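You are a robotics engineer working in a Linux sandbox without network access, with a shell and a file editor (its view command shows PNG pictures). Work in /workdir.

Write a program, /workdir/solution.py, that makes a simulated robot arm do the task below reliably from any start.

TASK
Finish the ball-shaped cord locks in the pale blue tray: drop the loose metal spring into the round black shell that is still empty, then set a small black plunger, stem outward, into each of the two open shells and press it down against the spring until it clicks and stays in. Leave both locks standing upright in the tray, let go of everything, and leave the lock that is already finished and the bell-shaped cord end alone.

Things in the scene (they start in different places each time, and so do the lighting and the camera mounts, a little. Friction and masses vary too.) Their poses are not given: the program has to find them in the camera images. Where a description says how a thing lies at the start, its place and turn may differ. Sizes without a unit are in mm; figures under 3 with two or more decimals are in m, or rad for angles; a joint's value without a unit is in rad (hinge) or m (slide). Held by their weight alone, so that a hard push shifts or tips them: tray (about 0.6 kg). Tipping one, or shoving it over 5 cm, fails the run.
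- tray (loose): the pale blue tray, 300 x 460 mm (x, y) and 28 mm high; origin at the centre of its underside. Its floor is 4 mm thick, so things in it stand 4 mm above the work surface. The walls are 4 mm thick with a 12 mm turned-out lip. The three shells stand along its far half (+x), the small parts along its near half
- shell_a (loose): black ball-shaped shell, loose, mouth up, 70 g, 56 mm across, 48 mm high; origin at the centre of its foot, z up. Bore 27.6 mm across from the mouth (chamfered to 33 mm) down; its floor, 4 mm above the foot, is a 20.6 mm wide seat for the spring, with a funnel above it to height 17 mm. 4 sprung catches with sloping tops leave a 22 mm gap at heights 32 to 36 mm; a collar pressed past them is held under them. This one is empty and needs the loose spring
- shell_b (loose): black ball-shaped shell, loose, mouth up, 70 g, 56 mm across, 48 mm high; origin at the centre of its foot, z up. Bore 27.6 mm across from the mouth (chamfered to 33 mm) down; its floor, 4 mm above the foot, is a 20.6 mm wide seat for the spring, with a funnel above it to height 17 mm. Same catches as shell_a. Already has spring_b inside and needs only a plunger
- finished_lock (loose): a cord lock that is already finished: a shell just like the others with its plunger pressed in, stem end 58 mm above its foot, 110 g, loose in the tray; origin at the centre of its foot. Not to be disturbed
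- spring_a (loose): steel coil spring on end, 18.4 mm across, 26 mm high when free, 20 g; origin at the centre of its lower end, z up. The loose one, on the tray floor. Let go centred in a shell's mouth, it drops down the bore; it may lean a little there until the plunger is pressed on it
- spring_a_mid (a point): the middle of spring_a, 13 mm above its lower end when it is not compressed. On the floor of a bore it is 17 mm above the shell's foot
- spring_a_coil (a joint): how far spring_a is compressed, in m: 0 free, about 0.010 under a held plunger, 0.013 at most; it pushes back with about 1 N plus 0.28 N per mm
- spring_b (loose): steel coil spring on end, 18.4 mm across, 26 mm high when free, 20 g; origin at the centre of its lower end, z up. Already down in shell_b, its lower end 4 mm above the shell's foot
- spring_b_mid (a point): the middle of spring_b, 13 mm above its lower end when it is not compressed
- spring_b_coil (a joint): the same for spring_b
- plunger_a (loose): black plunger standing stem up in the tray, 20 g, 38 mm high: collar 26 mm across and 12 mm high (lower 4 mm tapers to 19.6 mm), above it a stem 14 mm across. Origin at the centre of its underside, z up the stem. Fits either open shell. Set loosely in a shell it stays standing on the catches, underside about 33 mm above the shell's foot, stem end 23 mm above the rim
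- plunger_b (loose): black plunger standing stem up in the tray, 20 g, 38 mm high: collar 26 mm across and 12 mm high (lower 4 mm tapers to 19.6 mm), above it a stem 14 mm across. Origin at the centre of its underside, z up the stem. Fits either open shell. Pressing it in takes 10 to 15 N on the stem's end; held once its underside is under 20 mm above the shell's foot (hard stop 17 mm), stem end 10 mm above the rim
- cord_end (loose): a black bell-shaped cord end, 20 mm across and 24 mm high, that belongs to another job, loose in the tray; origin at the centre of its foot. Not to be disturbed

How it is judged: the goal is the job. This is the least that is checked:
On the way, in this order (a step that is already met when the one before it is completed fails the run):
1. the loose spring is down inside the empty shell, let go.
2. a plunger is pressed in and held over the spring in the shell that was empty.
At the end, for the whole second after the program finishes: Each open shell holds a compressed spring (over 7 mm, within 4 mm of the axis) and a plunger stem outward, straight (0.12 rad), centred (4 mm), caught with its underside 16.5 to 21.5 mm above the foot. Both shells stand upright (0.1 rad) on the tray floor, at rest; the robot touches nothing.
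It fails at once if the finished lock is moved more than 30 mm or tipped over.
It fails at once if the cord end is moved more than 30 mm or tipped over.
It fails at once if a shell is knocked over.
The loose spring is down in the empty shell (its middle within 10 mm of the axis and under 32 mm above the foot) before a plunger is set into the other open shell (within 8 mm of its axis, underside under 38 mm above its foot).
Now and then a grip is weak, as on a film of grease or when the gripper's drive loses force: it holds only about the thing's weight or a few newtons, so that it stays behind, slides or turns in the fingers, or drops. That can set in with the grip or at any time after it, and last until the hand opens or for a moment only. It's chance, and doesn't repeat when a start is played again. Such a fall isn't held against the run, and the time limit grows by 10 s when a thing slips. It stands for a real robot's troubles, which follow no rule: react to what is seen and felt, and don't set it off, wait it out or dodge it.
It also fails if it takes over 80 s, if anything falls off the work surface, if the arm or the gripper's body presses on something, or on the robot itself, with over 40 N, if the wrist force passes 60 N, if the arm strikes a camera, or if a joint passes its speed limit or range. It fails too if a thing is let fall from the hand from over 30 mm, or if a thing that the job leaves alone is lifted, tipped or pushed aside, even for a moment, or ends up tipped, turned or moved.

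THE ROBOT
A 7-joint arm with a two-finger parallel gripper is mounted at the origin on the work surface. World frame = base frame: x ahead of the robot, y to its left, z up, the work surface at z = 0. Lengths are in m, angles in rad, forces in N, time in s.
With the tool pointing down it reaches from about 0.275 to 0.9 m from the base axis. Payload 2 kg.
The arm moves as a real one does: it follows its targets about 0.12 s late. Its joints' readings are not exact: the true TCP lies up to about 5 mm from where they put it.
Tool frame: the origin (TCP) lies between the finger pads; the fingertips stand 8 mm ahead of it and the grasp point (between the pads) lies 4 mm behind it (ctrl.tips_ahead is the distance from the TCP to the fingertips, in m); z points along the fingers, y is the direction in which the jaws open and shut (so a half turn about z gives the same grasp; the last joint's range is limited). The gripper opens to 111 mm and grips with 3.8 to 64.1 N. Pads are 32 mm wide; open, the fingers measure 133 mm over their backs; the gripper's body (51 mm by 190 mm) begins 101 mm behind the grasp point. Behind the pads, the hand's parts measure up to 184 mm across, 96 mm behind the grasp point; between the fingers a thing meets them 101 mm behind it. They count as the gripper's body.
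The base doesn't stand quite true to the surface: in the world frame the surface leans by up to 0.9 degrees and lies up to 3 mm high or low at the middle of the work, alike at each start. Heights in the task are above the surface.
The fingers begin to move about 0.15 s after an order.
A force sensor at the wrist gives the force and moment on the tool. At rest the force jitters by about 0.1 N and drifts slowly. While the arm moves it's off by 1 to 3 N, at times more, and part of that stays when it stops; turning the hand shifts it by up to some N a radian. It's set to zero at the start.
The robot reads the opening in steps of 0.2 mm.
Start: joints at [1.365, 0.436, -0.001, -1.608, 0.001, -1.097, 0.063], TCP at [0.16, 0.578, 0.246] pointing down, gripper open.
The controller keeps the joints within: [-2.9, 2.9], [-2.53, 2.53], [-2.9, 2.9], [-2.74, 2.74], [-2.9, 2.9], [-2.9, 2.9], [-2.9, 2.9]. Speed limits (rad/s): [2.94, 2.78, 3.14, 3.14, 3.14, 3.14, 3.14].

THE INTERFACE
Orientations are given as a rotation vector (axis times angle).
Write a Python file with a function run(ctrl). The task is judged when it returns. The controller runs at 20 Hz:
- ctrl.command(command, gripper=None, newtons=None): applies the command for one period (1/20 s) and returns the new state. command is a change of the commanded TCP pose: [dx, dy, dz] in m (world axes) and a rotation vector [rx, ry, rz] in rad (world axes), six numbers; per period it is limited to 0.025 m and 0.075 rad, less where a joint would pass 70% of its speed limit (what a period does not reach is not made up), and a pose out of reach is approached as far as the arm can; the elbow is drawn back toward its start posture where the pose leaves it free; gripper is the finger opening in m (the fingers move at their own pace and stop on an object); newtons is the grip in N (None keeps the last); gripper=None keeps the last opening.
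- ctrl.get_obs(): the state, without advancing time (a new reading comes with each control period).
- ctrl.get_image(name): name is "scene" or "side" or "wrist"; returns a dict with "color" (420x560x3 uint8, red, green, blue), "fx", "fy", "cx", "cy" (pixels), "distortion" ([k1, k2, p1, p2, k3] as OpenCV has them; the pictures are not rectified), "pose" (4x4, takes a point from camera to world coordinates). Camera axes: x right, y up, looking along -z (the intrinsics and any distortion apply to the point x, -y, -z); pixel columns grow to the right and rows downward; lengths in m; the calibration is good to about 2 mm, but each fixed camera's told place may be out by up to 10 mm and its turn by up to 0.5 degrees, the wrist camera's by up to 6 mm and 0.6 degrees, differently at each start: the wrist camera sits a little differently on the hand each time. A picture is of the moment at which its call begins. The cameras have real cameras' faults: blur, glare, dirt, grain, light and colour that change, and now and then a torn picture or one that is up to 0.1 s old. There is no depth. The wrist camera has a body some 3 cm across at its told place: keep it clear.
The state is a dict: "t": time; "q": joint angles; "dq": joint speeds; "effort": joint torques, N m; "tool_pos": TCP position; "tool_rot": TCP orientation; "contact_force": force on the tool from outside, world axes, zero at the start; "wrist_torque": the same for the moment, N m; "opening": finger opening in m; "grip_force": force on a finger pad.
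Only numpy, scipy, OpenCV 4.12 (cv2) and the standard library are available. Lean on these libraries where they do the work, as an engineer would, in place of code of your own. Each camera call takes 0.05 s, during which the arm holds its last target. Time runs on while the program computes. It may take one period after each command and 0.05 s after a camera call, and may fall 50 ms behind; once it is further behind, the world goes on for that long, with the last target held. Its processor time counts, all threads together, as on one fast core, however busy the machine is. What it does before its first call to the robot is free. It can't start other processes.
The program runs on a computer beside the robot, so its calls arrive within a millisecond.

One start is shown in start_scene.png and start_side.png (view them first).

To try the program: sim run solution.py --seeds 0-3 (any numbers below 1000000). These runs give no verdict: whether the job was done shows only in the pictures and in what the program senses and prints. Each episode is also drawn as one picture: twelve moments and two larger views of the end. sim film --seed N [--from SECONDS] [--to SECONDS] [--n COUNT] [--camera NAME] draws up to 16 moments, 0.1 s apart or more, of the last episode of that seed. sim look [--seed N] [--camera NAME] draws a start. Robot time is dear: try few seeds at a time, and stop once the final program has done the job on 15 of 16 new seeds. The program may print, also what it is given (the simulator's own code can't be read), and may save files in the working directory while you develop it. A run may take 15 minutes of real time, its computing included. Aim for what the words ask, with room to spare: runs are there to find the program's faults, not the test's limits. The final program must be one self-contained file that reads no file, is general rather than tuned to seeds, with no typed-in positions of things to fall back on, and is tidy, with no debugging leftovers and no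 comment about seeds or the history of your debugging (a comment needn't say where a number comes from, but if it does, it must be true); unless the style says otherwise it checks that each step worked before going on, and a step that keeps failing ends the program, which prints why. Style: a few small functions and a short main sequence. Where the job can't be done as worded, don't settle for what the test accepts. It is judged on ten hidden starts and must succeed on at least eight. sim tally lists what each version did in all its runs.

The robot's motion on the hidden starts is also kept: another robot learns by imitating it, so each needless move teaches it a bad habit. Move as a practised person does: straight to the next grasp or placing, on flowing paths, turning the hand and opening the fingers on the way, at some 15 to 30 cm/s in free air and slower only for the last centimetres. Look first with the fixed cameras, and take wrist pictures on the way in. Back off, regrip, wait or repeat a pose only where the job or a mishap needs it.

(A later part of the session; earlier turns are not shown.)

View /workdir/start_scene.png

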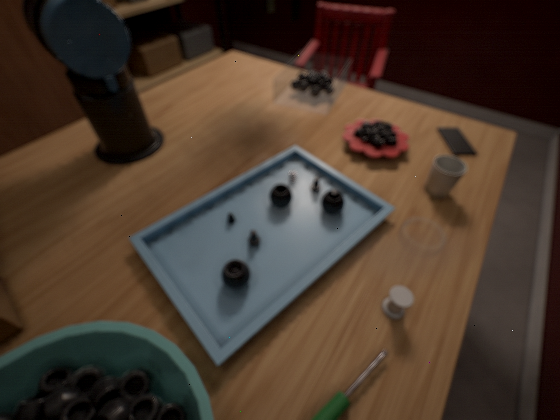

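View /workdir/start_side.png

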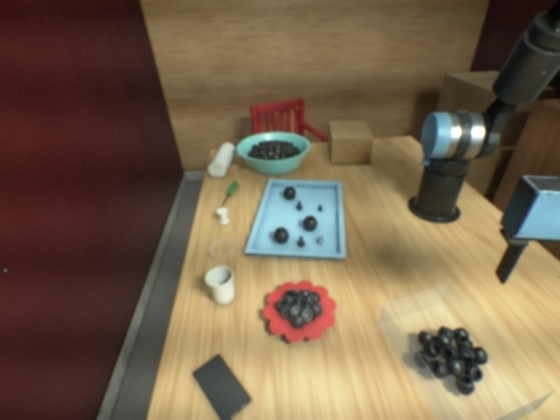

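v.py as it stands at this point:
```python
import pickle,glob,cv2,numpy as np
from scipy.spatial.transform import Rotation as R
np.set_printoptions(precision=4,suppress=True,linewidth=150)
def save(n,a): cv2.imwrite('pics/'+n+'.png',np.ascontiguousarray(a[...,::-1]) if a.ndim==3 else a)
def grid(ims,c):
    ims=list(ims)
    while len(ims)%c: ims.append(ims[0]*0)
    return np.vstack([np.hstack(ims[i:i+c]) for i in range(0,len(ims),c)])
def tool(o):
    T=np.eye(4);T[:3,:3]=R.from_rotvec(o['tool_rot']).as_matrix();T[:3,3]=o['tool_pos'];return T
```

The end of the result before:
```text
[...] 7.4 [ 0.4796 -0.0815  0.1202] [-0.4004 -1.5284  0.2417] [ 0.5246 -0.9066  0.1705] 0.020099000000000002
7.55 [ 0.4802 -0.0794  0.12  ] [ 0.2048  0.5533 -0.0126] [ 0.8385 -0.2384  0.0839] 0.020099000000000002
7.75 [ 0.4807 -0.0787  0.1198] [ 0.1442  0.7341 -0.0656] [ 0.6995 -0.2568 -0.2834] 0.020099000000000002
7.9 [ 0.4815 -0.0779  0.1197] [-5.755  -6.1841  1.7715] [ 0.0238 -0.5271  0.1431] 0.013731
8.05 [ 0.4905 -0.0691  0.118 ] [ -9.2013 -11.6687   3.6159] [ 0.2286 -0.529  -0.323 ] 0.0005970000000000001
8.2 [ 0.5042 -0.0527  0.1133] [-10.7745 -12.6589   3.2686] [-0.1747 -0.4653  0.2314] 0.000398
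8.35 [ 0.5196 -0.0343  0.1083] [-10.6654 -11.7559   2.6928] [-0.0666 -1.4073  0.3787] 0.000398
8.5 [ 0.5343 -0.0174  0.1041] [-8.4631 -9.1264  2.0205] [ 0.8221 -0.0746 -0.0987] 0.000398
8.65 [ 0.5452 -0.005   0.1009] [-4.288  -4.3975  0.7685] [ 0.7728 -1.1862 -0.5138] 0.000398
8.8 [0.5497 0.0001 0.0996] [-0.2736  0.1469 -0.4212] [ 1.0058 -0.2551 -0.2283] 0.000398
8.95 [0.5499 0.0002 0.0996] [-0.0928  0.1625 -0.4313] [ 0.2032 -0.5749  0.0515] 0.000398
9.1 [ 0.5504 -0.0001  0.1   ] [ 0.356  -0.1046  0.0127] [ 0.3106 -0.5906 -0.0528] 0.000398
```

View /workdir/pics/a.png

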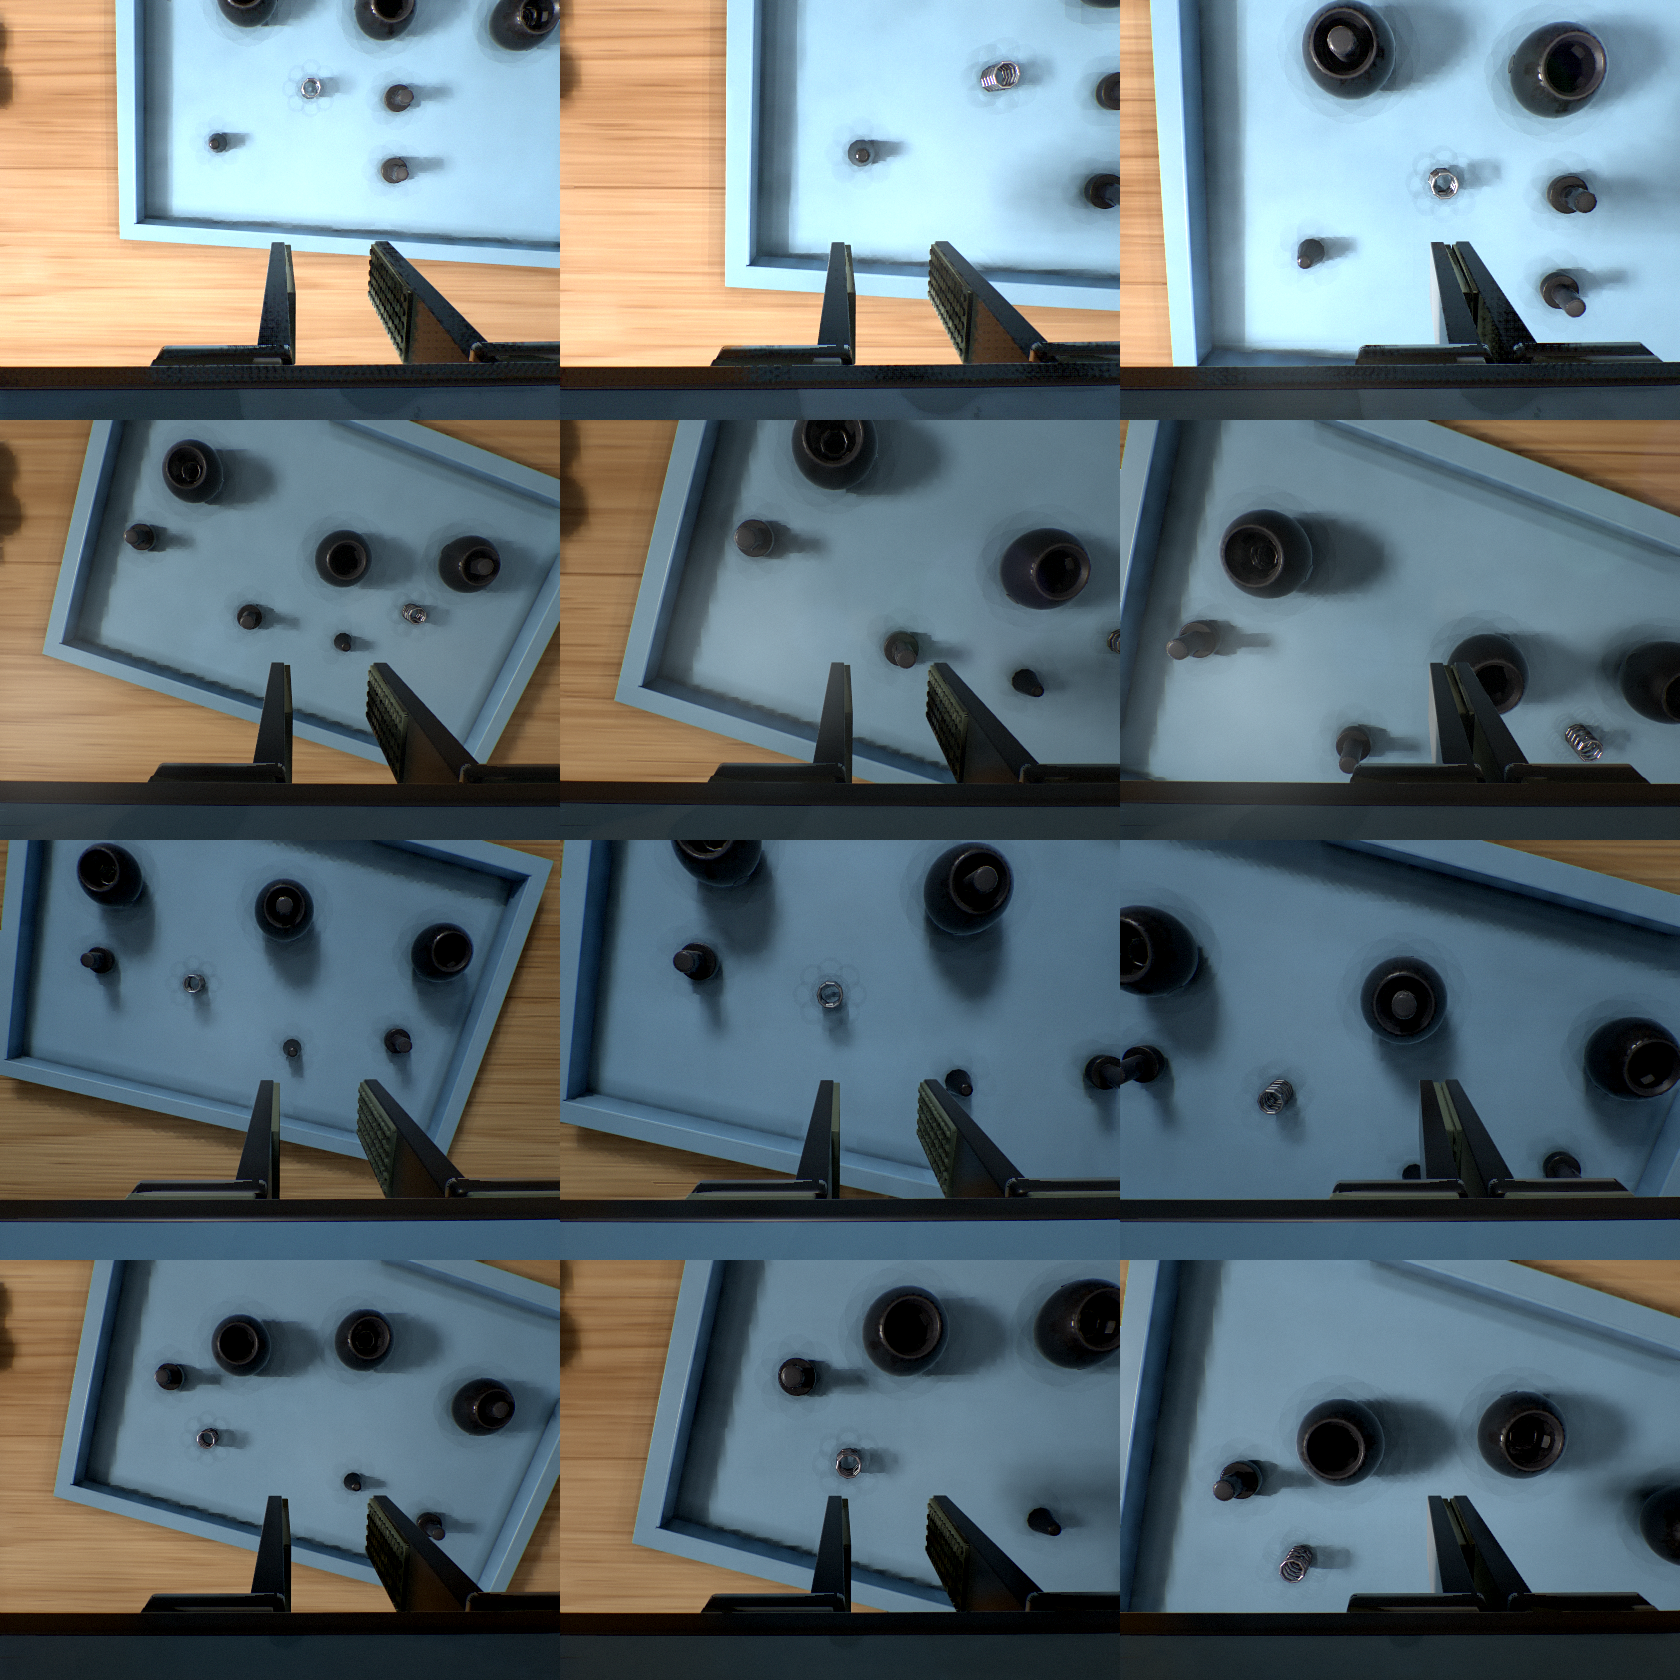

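```bash
cd /workdir; python3 -c "
from v import *
L=[pickle.load(open(f,'rb')) for f in sorted(glob.glob('d/p1_*'))]
def gam(a): return (255*(a/255.)**.5).astype(np.uint8)
def crop(k,i,x,y,r=50,z=4):
  a=cv2.getRectSubPix(L[k][0][i]['color'],(2*r,2*r),(x,y)); return cv2.resize(gam(a),None,fx=z,fy=z,interpolation=cv2.INTER_CUBIC)
save('a',grid([crop(0,10,228,50),crop(0,10,440,70),crop(1,10,145,133),crop(1,8,487,148),crop(1,7,193,50),crop(1,7,343,137),crop(1,8,275,30),crop(2,7,110,35),crop(2,7,442,112),crop(3,7,240,84),crop(3,7,363,80),crop(3,7,483,147),crop(3,10,218,180),crop(3,10,402,175),crop(3,8,345,70),crop(3,8,520,60)],4))
save('b',grid([cv2.resize(gam(L[k][0][i]['color'][220:400,170:560]),None,fx=2.3,fy=2.3,interpolation=cv2.INTER_CUBIC) for k in (1,2) for i in (2,7,9,10)],2))
"
```

View /workdir/pics/a.png

View /workdir/pics/b.png

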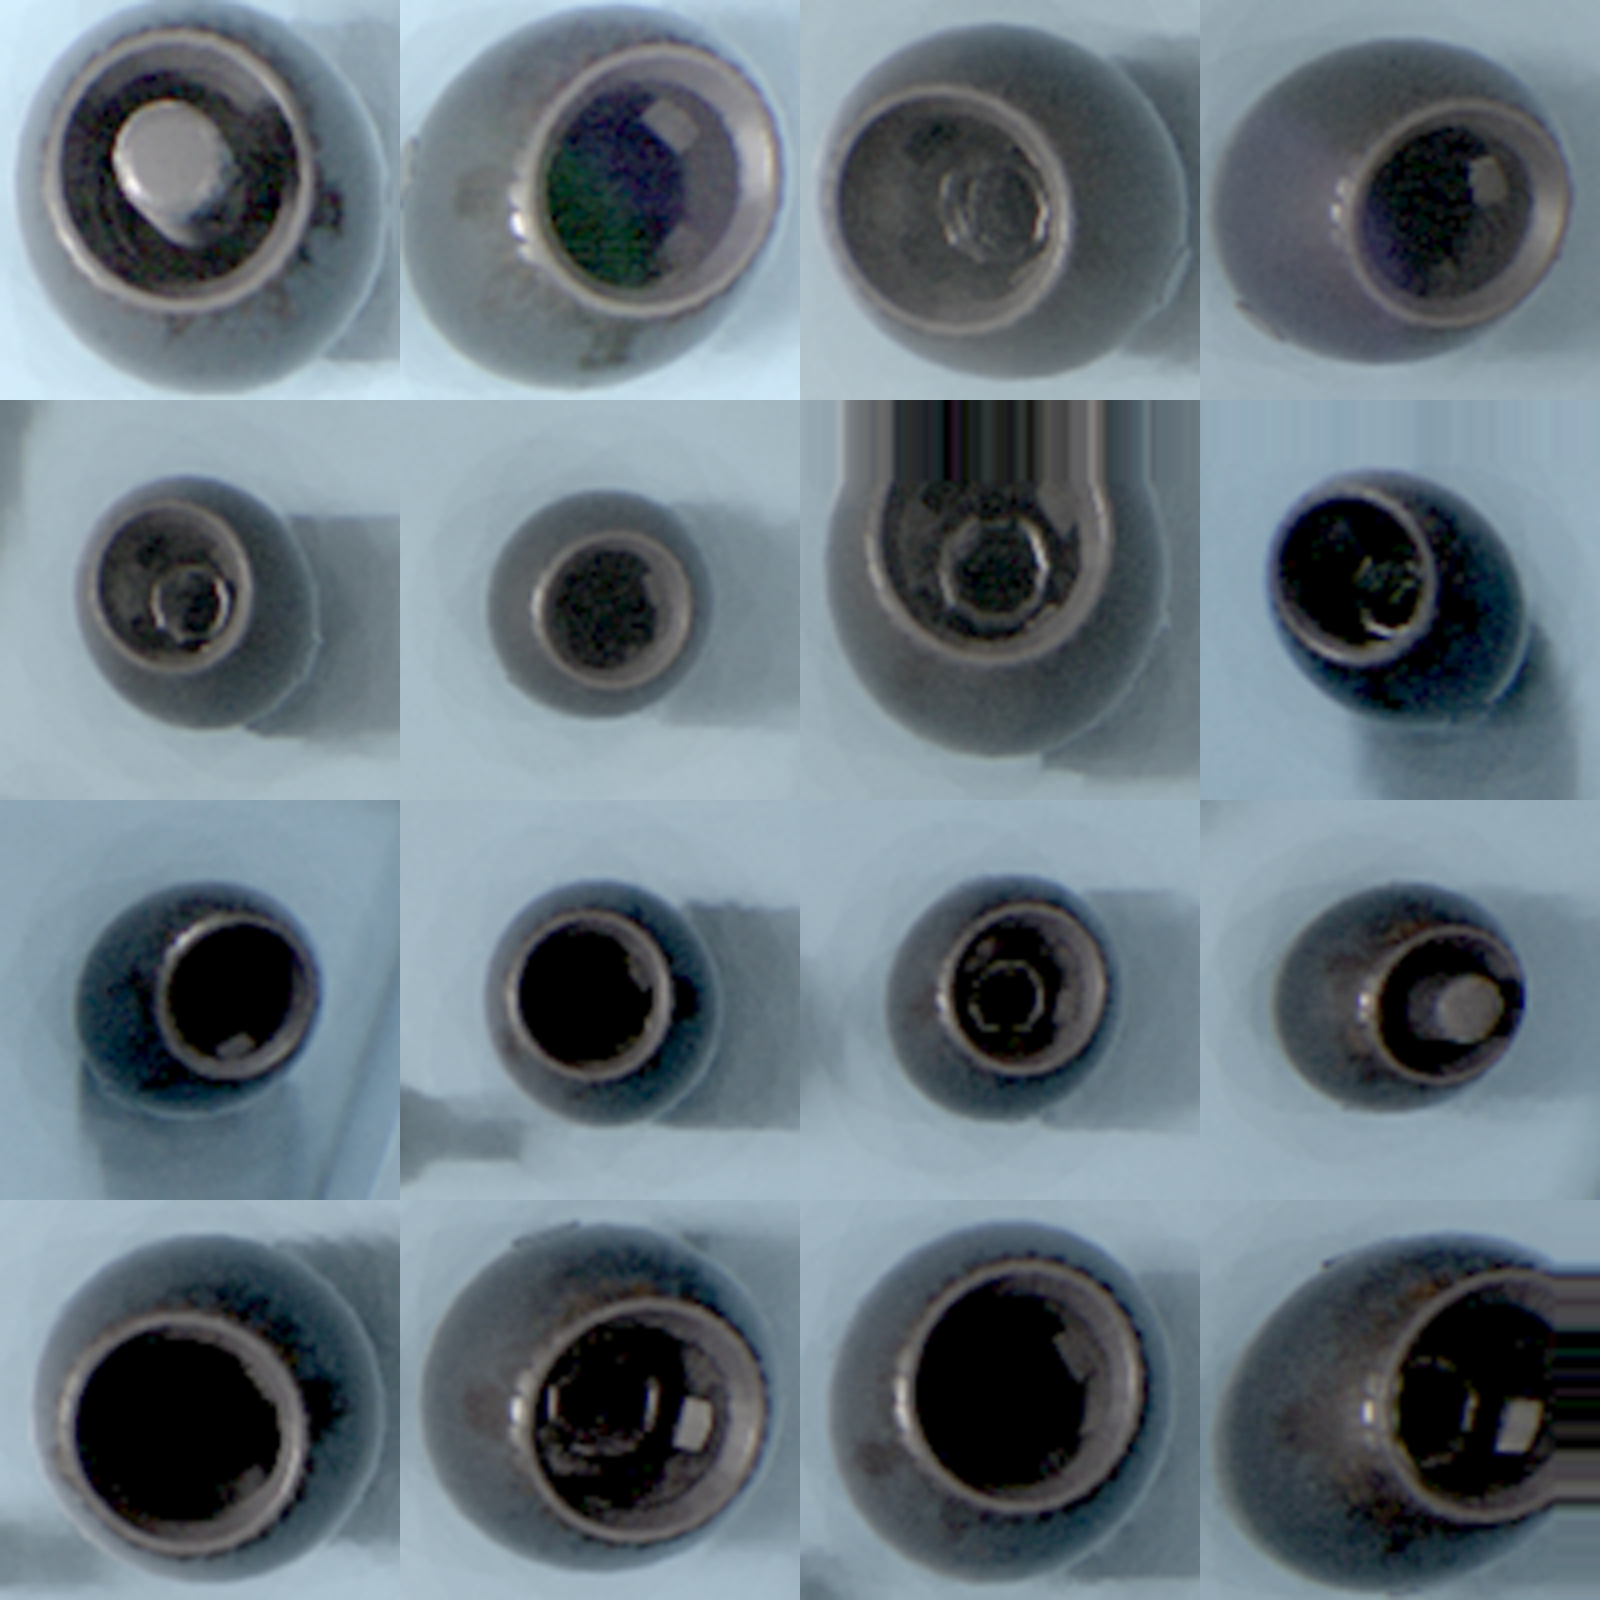

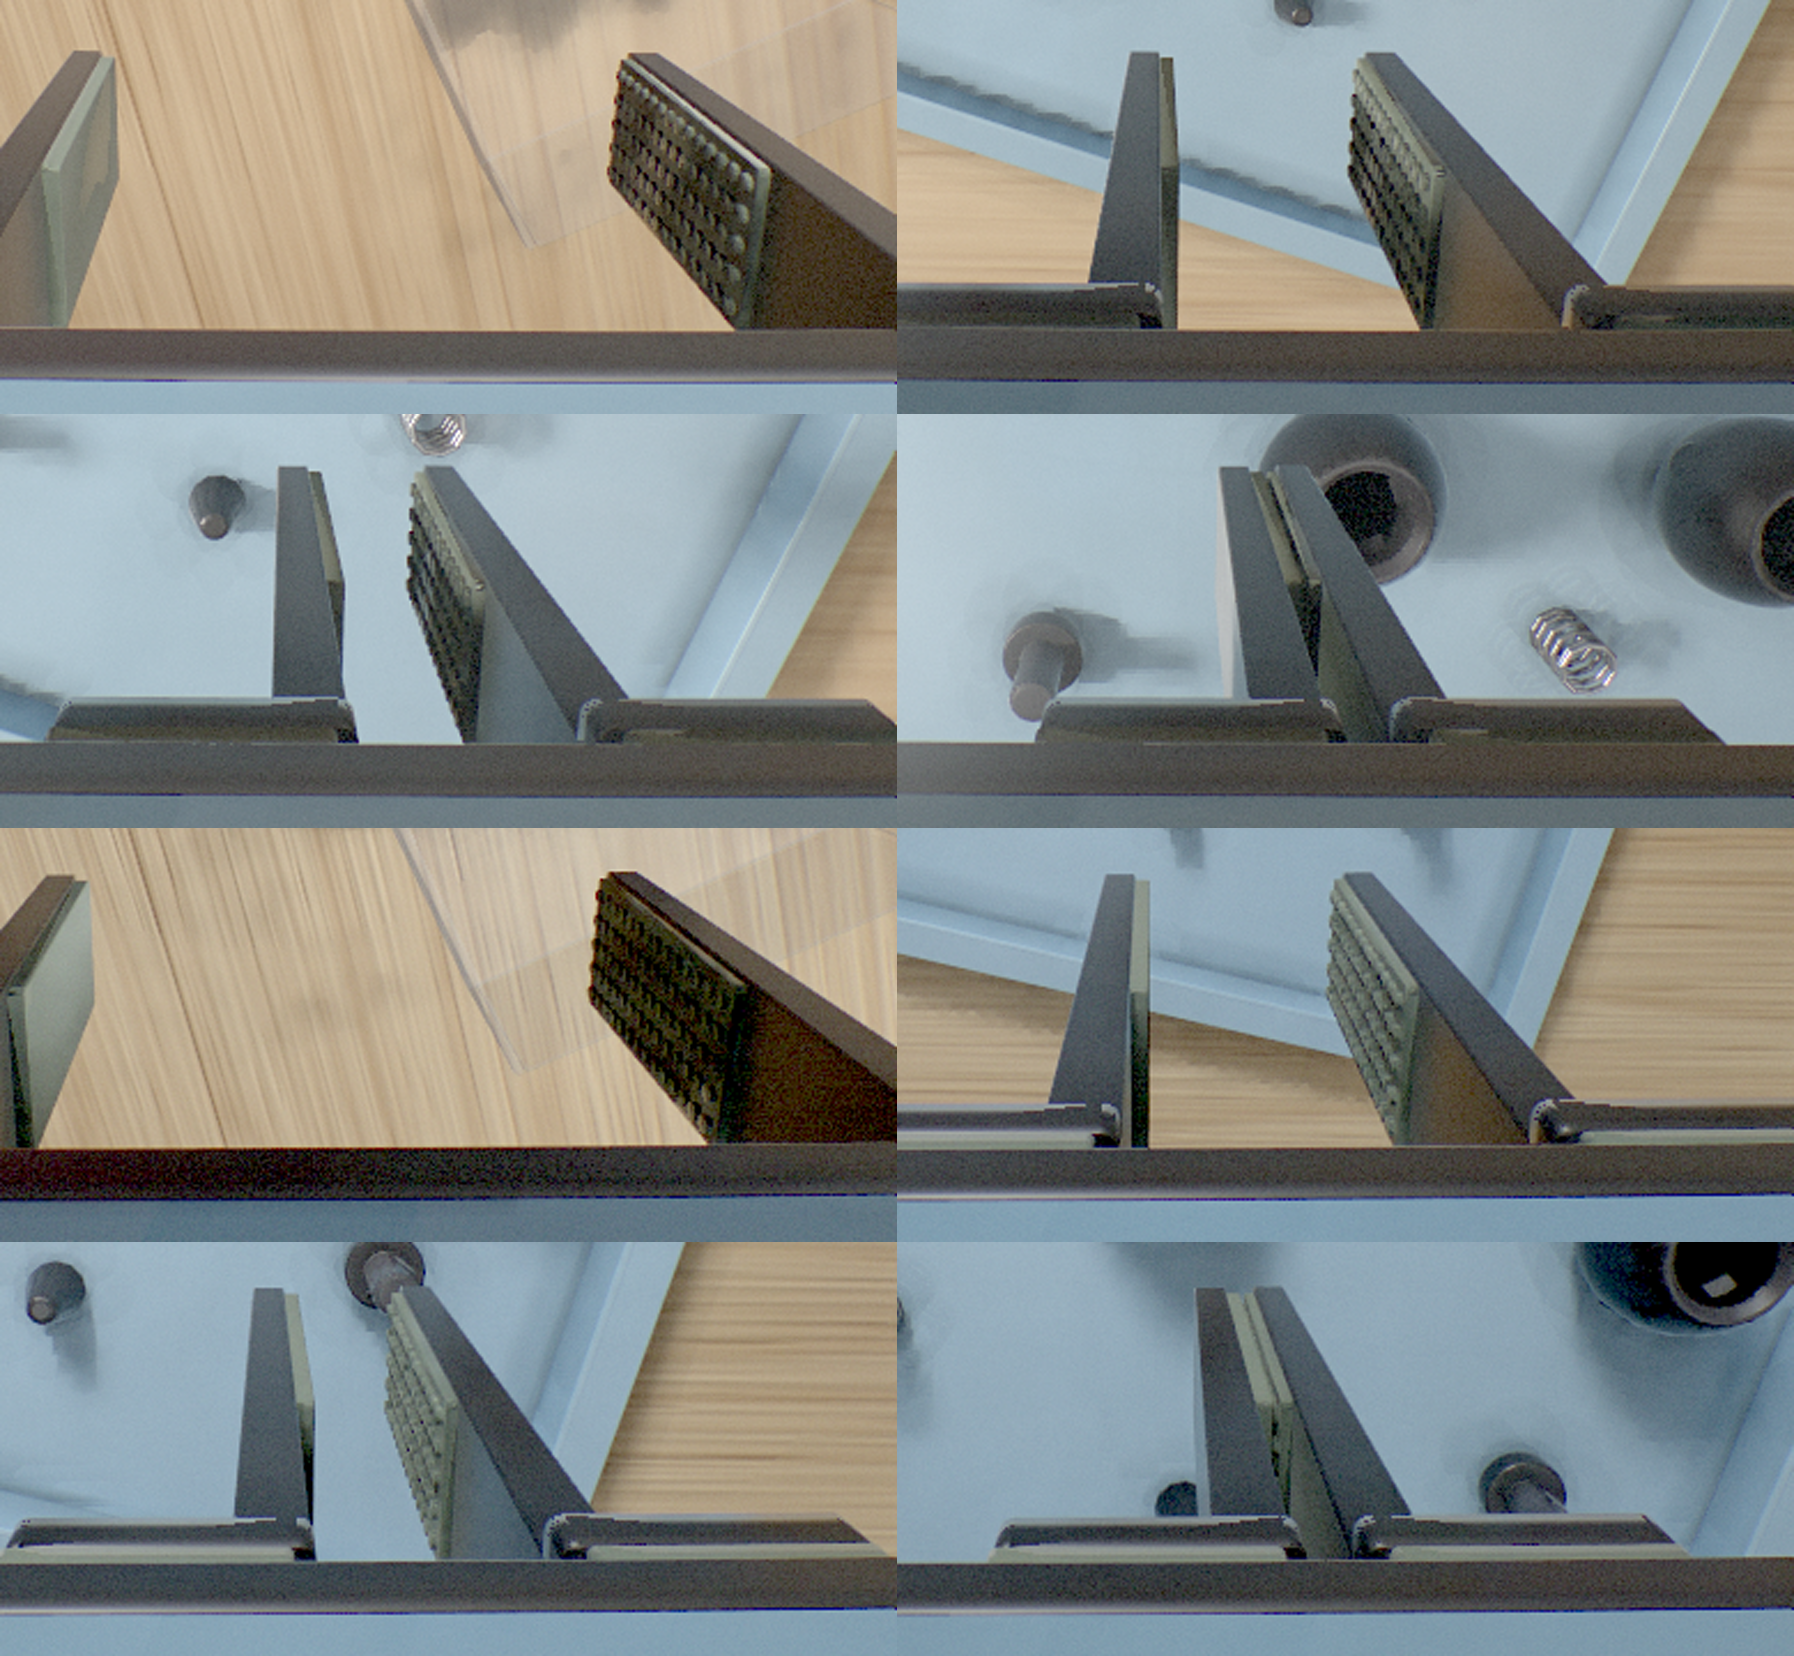

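```bash
cd /workdir; python3 -c "
from v import *
L=[pickle.load(open(f,'rb')) for f in sorted(glob.glob('d/p1_*'))]
out=[]
for k in range(4):
  a=L[k][0][7]['color'].astype(np.float32); 
  c=cv2.GaussianBlur(a[...,2]-a[...,0],(0,0),.8)
  bg=cv2.blur(cv2.morphologyEx(c,cv2.MORPH_CLOSE,np.ones((91,91))),(31,31))
  b=a[...,2]; bb=cv2.blur(cv2.morphologyEx(cv2.GaussianBlur(b,(0,0),1.5),cv2.MORPH_CLOSE,np.ones((91,91))),(31,31))
  out+=[np.clip(c/np.maximum(bg,5)*200+30,0,255).astype(np.uint8),np.clip(b/bb*230,0,255).astype(np.uint8), np.clip(c/(b+10)*400+50,0,255).astype(np.uint8)]
save('a',grid(out,3))
save('b',grid([L[k][0][i]['color'] for k in range(4) for i in (0,1)],4))
for k in range(4): print(L[k][0][0]['pose'][:3,3],L[k][0][1]['pose'][:3,3])
"
```

View /workdir/pics/a.png

View /workdir/pics/b.png

```text
[ 0.7752 -0.3737  0.5297] [0.6651 0.9306 0.7198]
[ 0.7464 -0.3443  0.5204] [0.6678 0.941  0.7249]
[ 0.7611 -0.3518  0.5263] [0.6817 0.9276 0.716 ]
[ 0.7647 -0.3436  0.5212] [0.6824 0.9449 0.7144]
```

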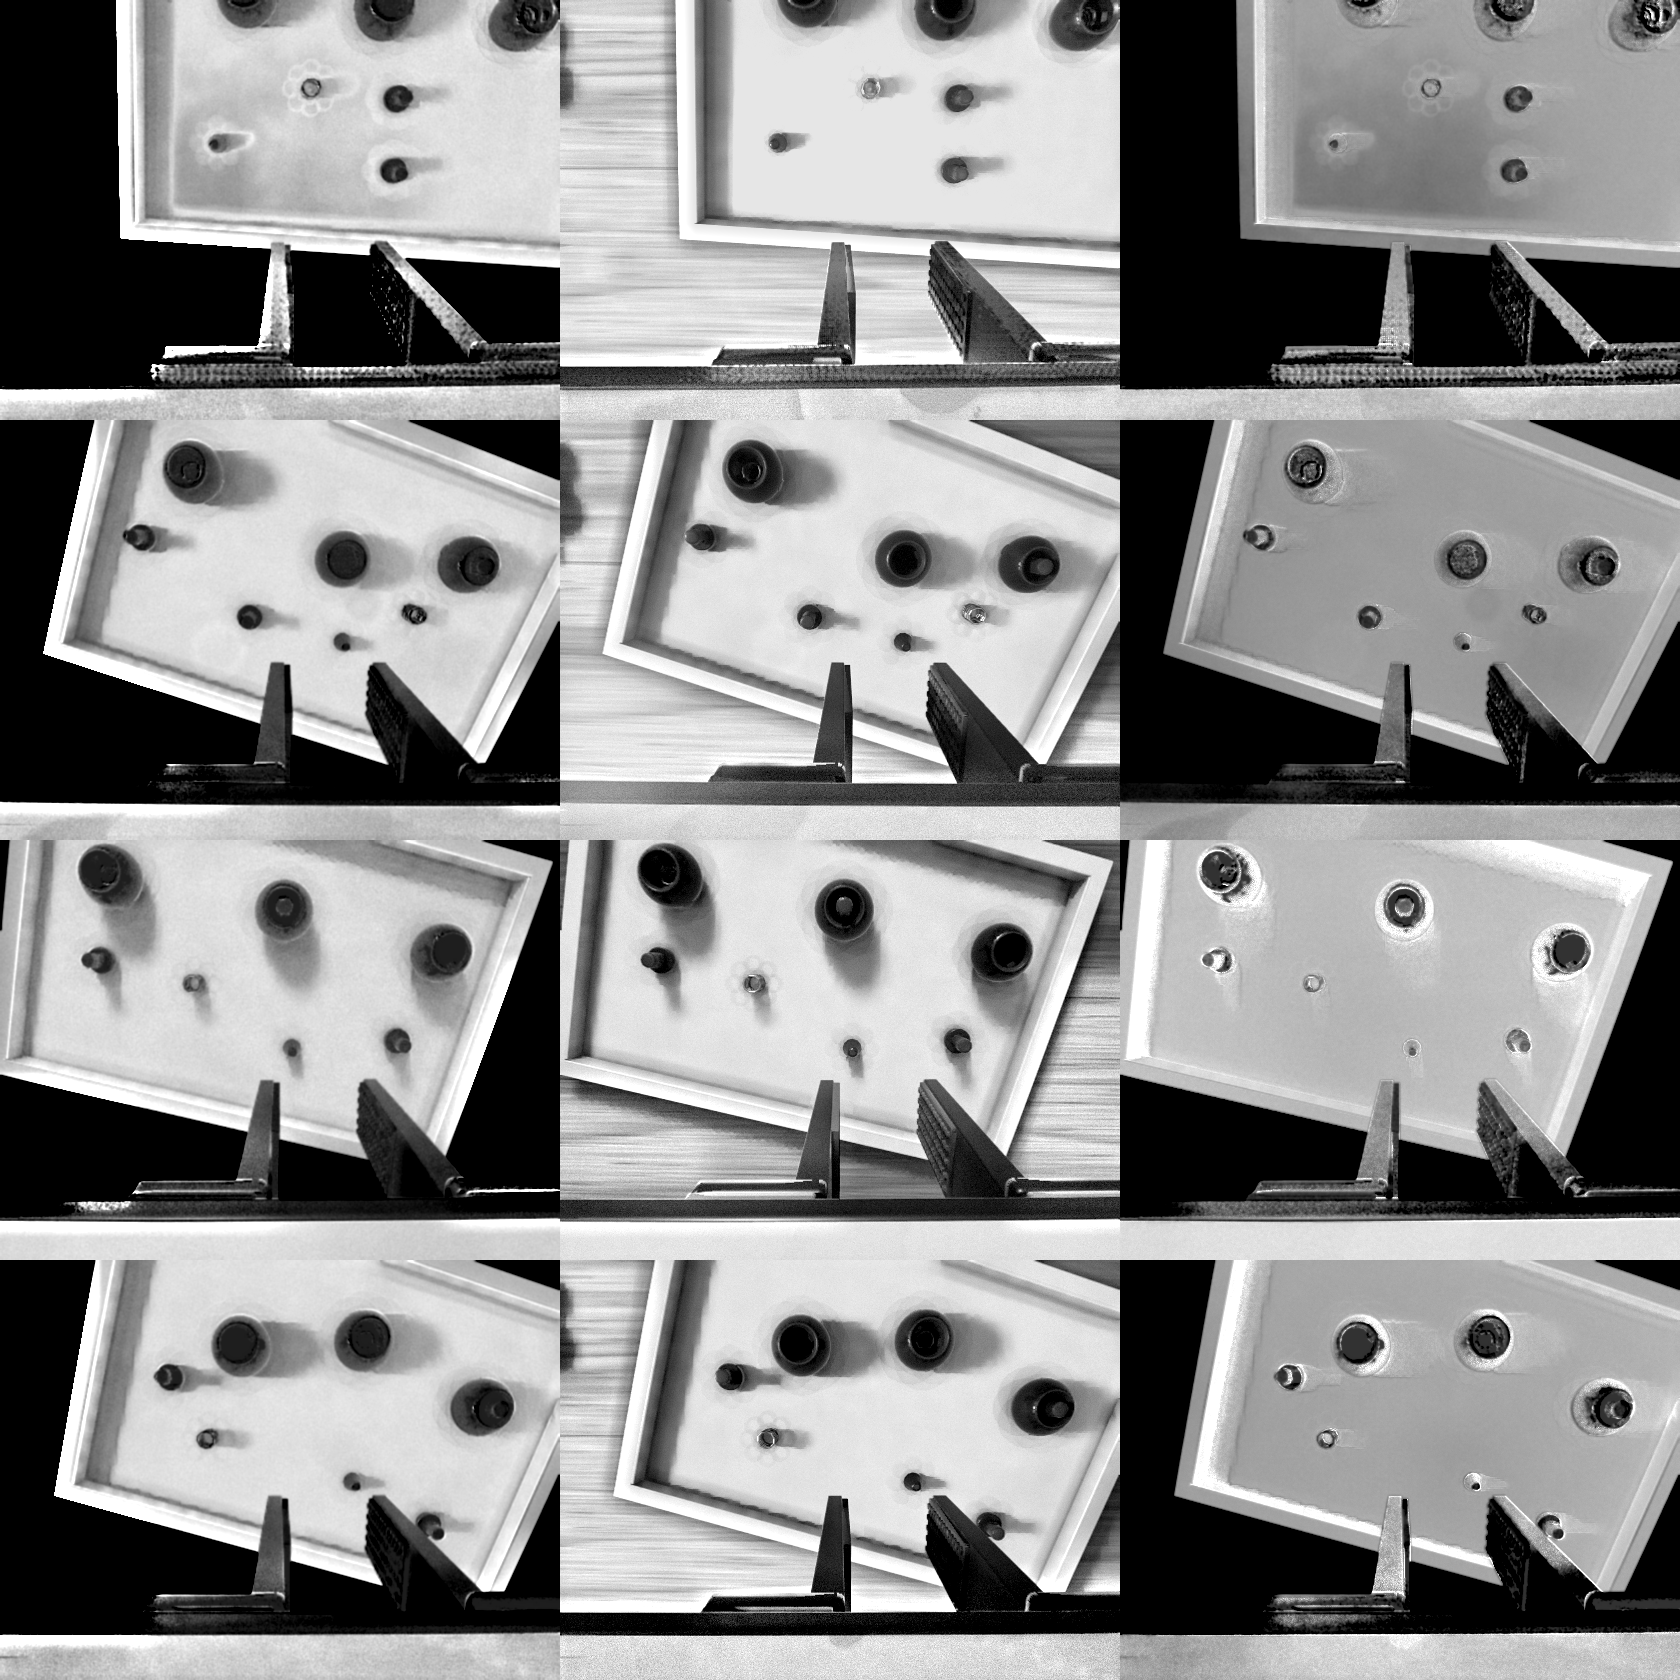

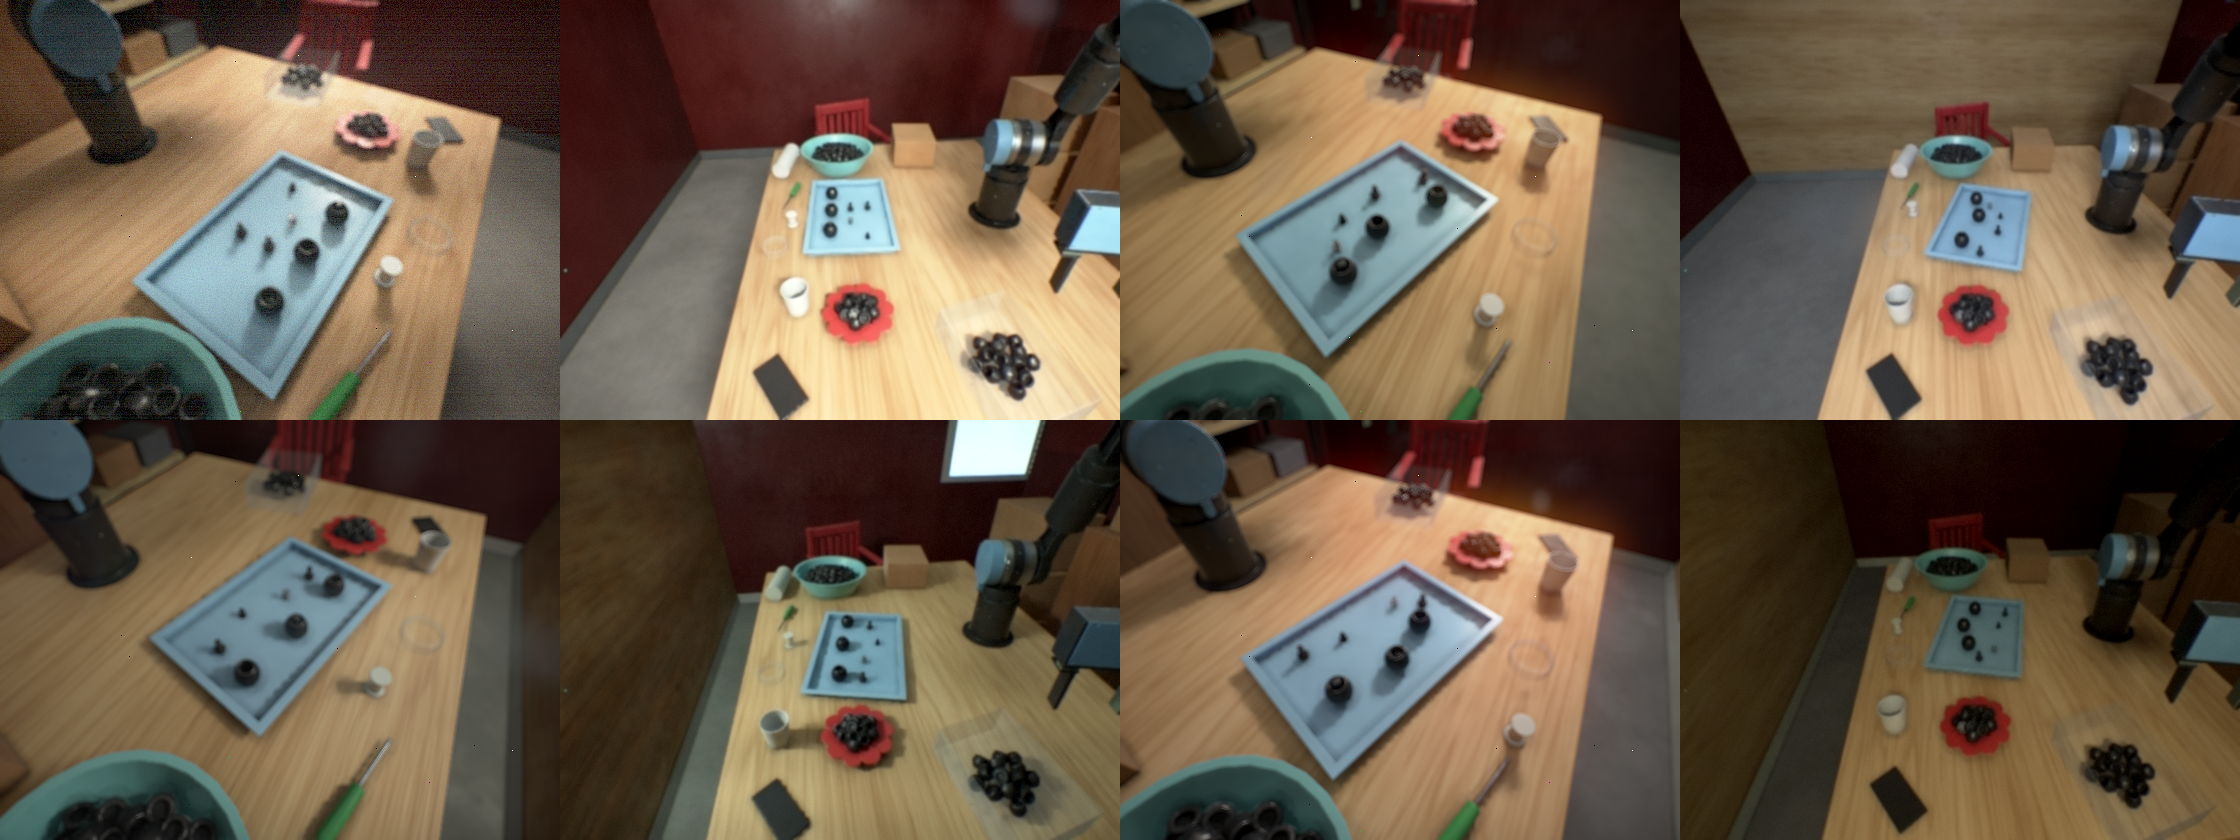

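```bash
cd /workdir; cat > lib.py <<'E'
import cv2, numpy as np
from scipy.spatial.transform import Rotation as Rot
from scipy.ndimage import map_coordinates
cv2.setNumThreads(1)
def pose(rv,p):
    T=np.eye(4);T[:3,:3]=Rot.from_rotvec(rv).as_matrix();T[:3,3]=p;return T
def apply(T,pts): return pts@T[:3,:3].T+T[:3,3]
def project(im,T,pts):
    c=(np.asarray(pts)-T[:3,3])@T[:3,:3]
    x,y=c[...,0]/-c[...,2],c[...,1]/c[...,2]
    k1,k2,p1,p2,k3=im['distortion']; r=x*x+y*y; k=1+r*(k1+r*(k2+r*k3))
    return np.stack([im['fx']*(x*k+2*p1*x*y+p2*(r+2*x*x))+im['cx'],im['fy']*(y*k+p1*(r+2*y*y)+2*p2*x*y)+im['cy']],-1)
def unproject(im,T,uv,z,axis=2):
    K=np.array([[im['fx'],0,im['cx']],[0,im['fy'],im['cy']],[0,0,1]])
    n=cv2.undistortPoints(np.array(uv,float).reshape(-1,1,2),K,np.array(im['distortion'])).reshape(-1,2)
    d=np.c_[n[:,0],-n[:,1],-np.ones(len(n))]@T[:3,:3].T
    return T[:3,3]+d*((z-T[axis,3])/d[:,axis])[:,None]
def blueness(c):
    c=c.astype(np.float32); return (c[...,2]-c[...,0])/(c[...,2]+c[...,0]+20)
def find_tray(ims):
    step=.006
    gx,gy=np.meshgrid(np.arange(.1,1.,step),np.arange(-.55,.55,step),indexing='ij')
    g=np.dstack([gx,gy,np.full_like(gx,.028)]); top=0
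    for im in ims:
        uv=project(im,im['pose'],g).astype(np.float32)
        top=top+cv2.remap(np.clip(blueness(cv2.blur(im['color'],(3,3))),-.1,.1),uv,None,cv2.INTER_LINEAR)
    u,v=np.mgrid[-54:55,-54:55]*step; best=(-1e9,)
    for yaw in np.radians(np.arange(-88,92,4)):
        out=np.maximum(abs(u*np.cos(yaw)+v*np.sin(yaw))-.16,abs(v*np.cos(yaw)-u*np.sin(yaw))-.24)
        k=(-np.sign(out)*(abs(out)<.03)).astype(np.float32)
        s=cv2.filter2D(top,-1,k); i=np.unravel_index(s.argmax(),s.shape)
        best=max(best,(s[i],gx[i],gy[i],yaw))
    return best,top
E
python3 -c "
from v import *
from lib import *
import time
L=[pickle.load(open(f,'rb')) for f in sorted(glob.glob('d/p1_*'))]
o=[]
for l,_ in L:
  t=time.time();b,top=find_tray(l[:2]);print(b,time.time()-t);o.append(cv2.resize((top*600+128).astype(np.uint8),None,fx=2,fy=2))
save('b',grid(o,4))
l=L[2][0]
im=l[7];print(unproject(im,im['pose'],[(0,237),(448,313),(552,20)],.028))
def gam(a): return (255*(a/255.)**.7).astype(np.uint8)
def crop(k,i,x,y,r=33,z=6):
  a=cv2.getRectSubPix(L[k][0][i]['color'],(2*r,2*r),(x,y)); return cv2.resize(gam(a),None,fx=z,fy=z,interpolation=cv2.INTER_CUBIC)
save('a',grid([crop(0,10,323,183),crop(0,8,440,75),crop(1,10,463,320),crop(2,10,155,257),crop(3,10,176,303),crop(3,8,288,203),crop(0,7,312,88),crop(2,7,194,143),crop(0,10,450,195),crop(0,10,190,253),crop(1,10,70,218),crop(2,8,400,243)],4))
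"
```

View /workdir/pics/a.png

View /workdir/pics/b.png

```text
(np.float32(376.495), np.float64(0.5800000000000004), np.float64(-0.0519999999999996), np.float64(-0.06981317007977318)) 0.0850064754486084
(np.float32(370.02664), np.float64(0.5140000000000003), np.float64(-0.0039999999999995595), np.float64(-0.3490658503988659)) 0.0809791088104248
(np.float32(418.1214), np.float64(0.5440000000000004), np.float64(0.05000000000000049), np.float64(-0.20943951023931956)) 0.08136677742004395
(np.float32(425.22318), np.float64(0.5260000000000004), np.float64(-0.021999999999999575), np.float64(-0.2792526803190927)) 0.08034420013427734
[[ 0.4355  0.3141  0.028 ]
 [ 0.3491 -0.159   0.028 ]
 [ 0.6436 -0.2286  0.028 ]]
```

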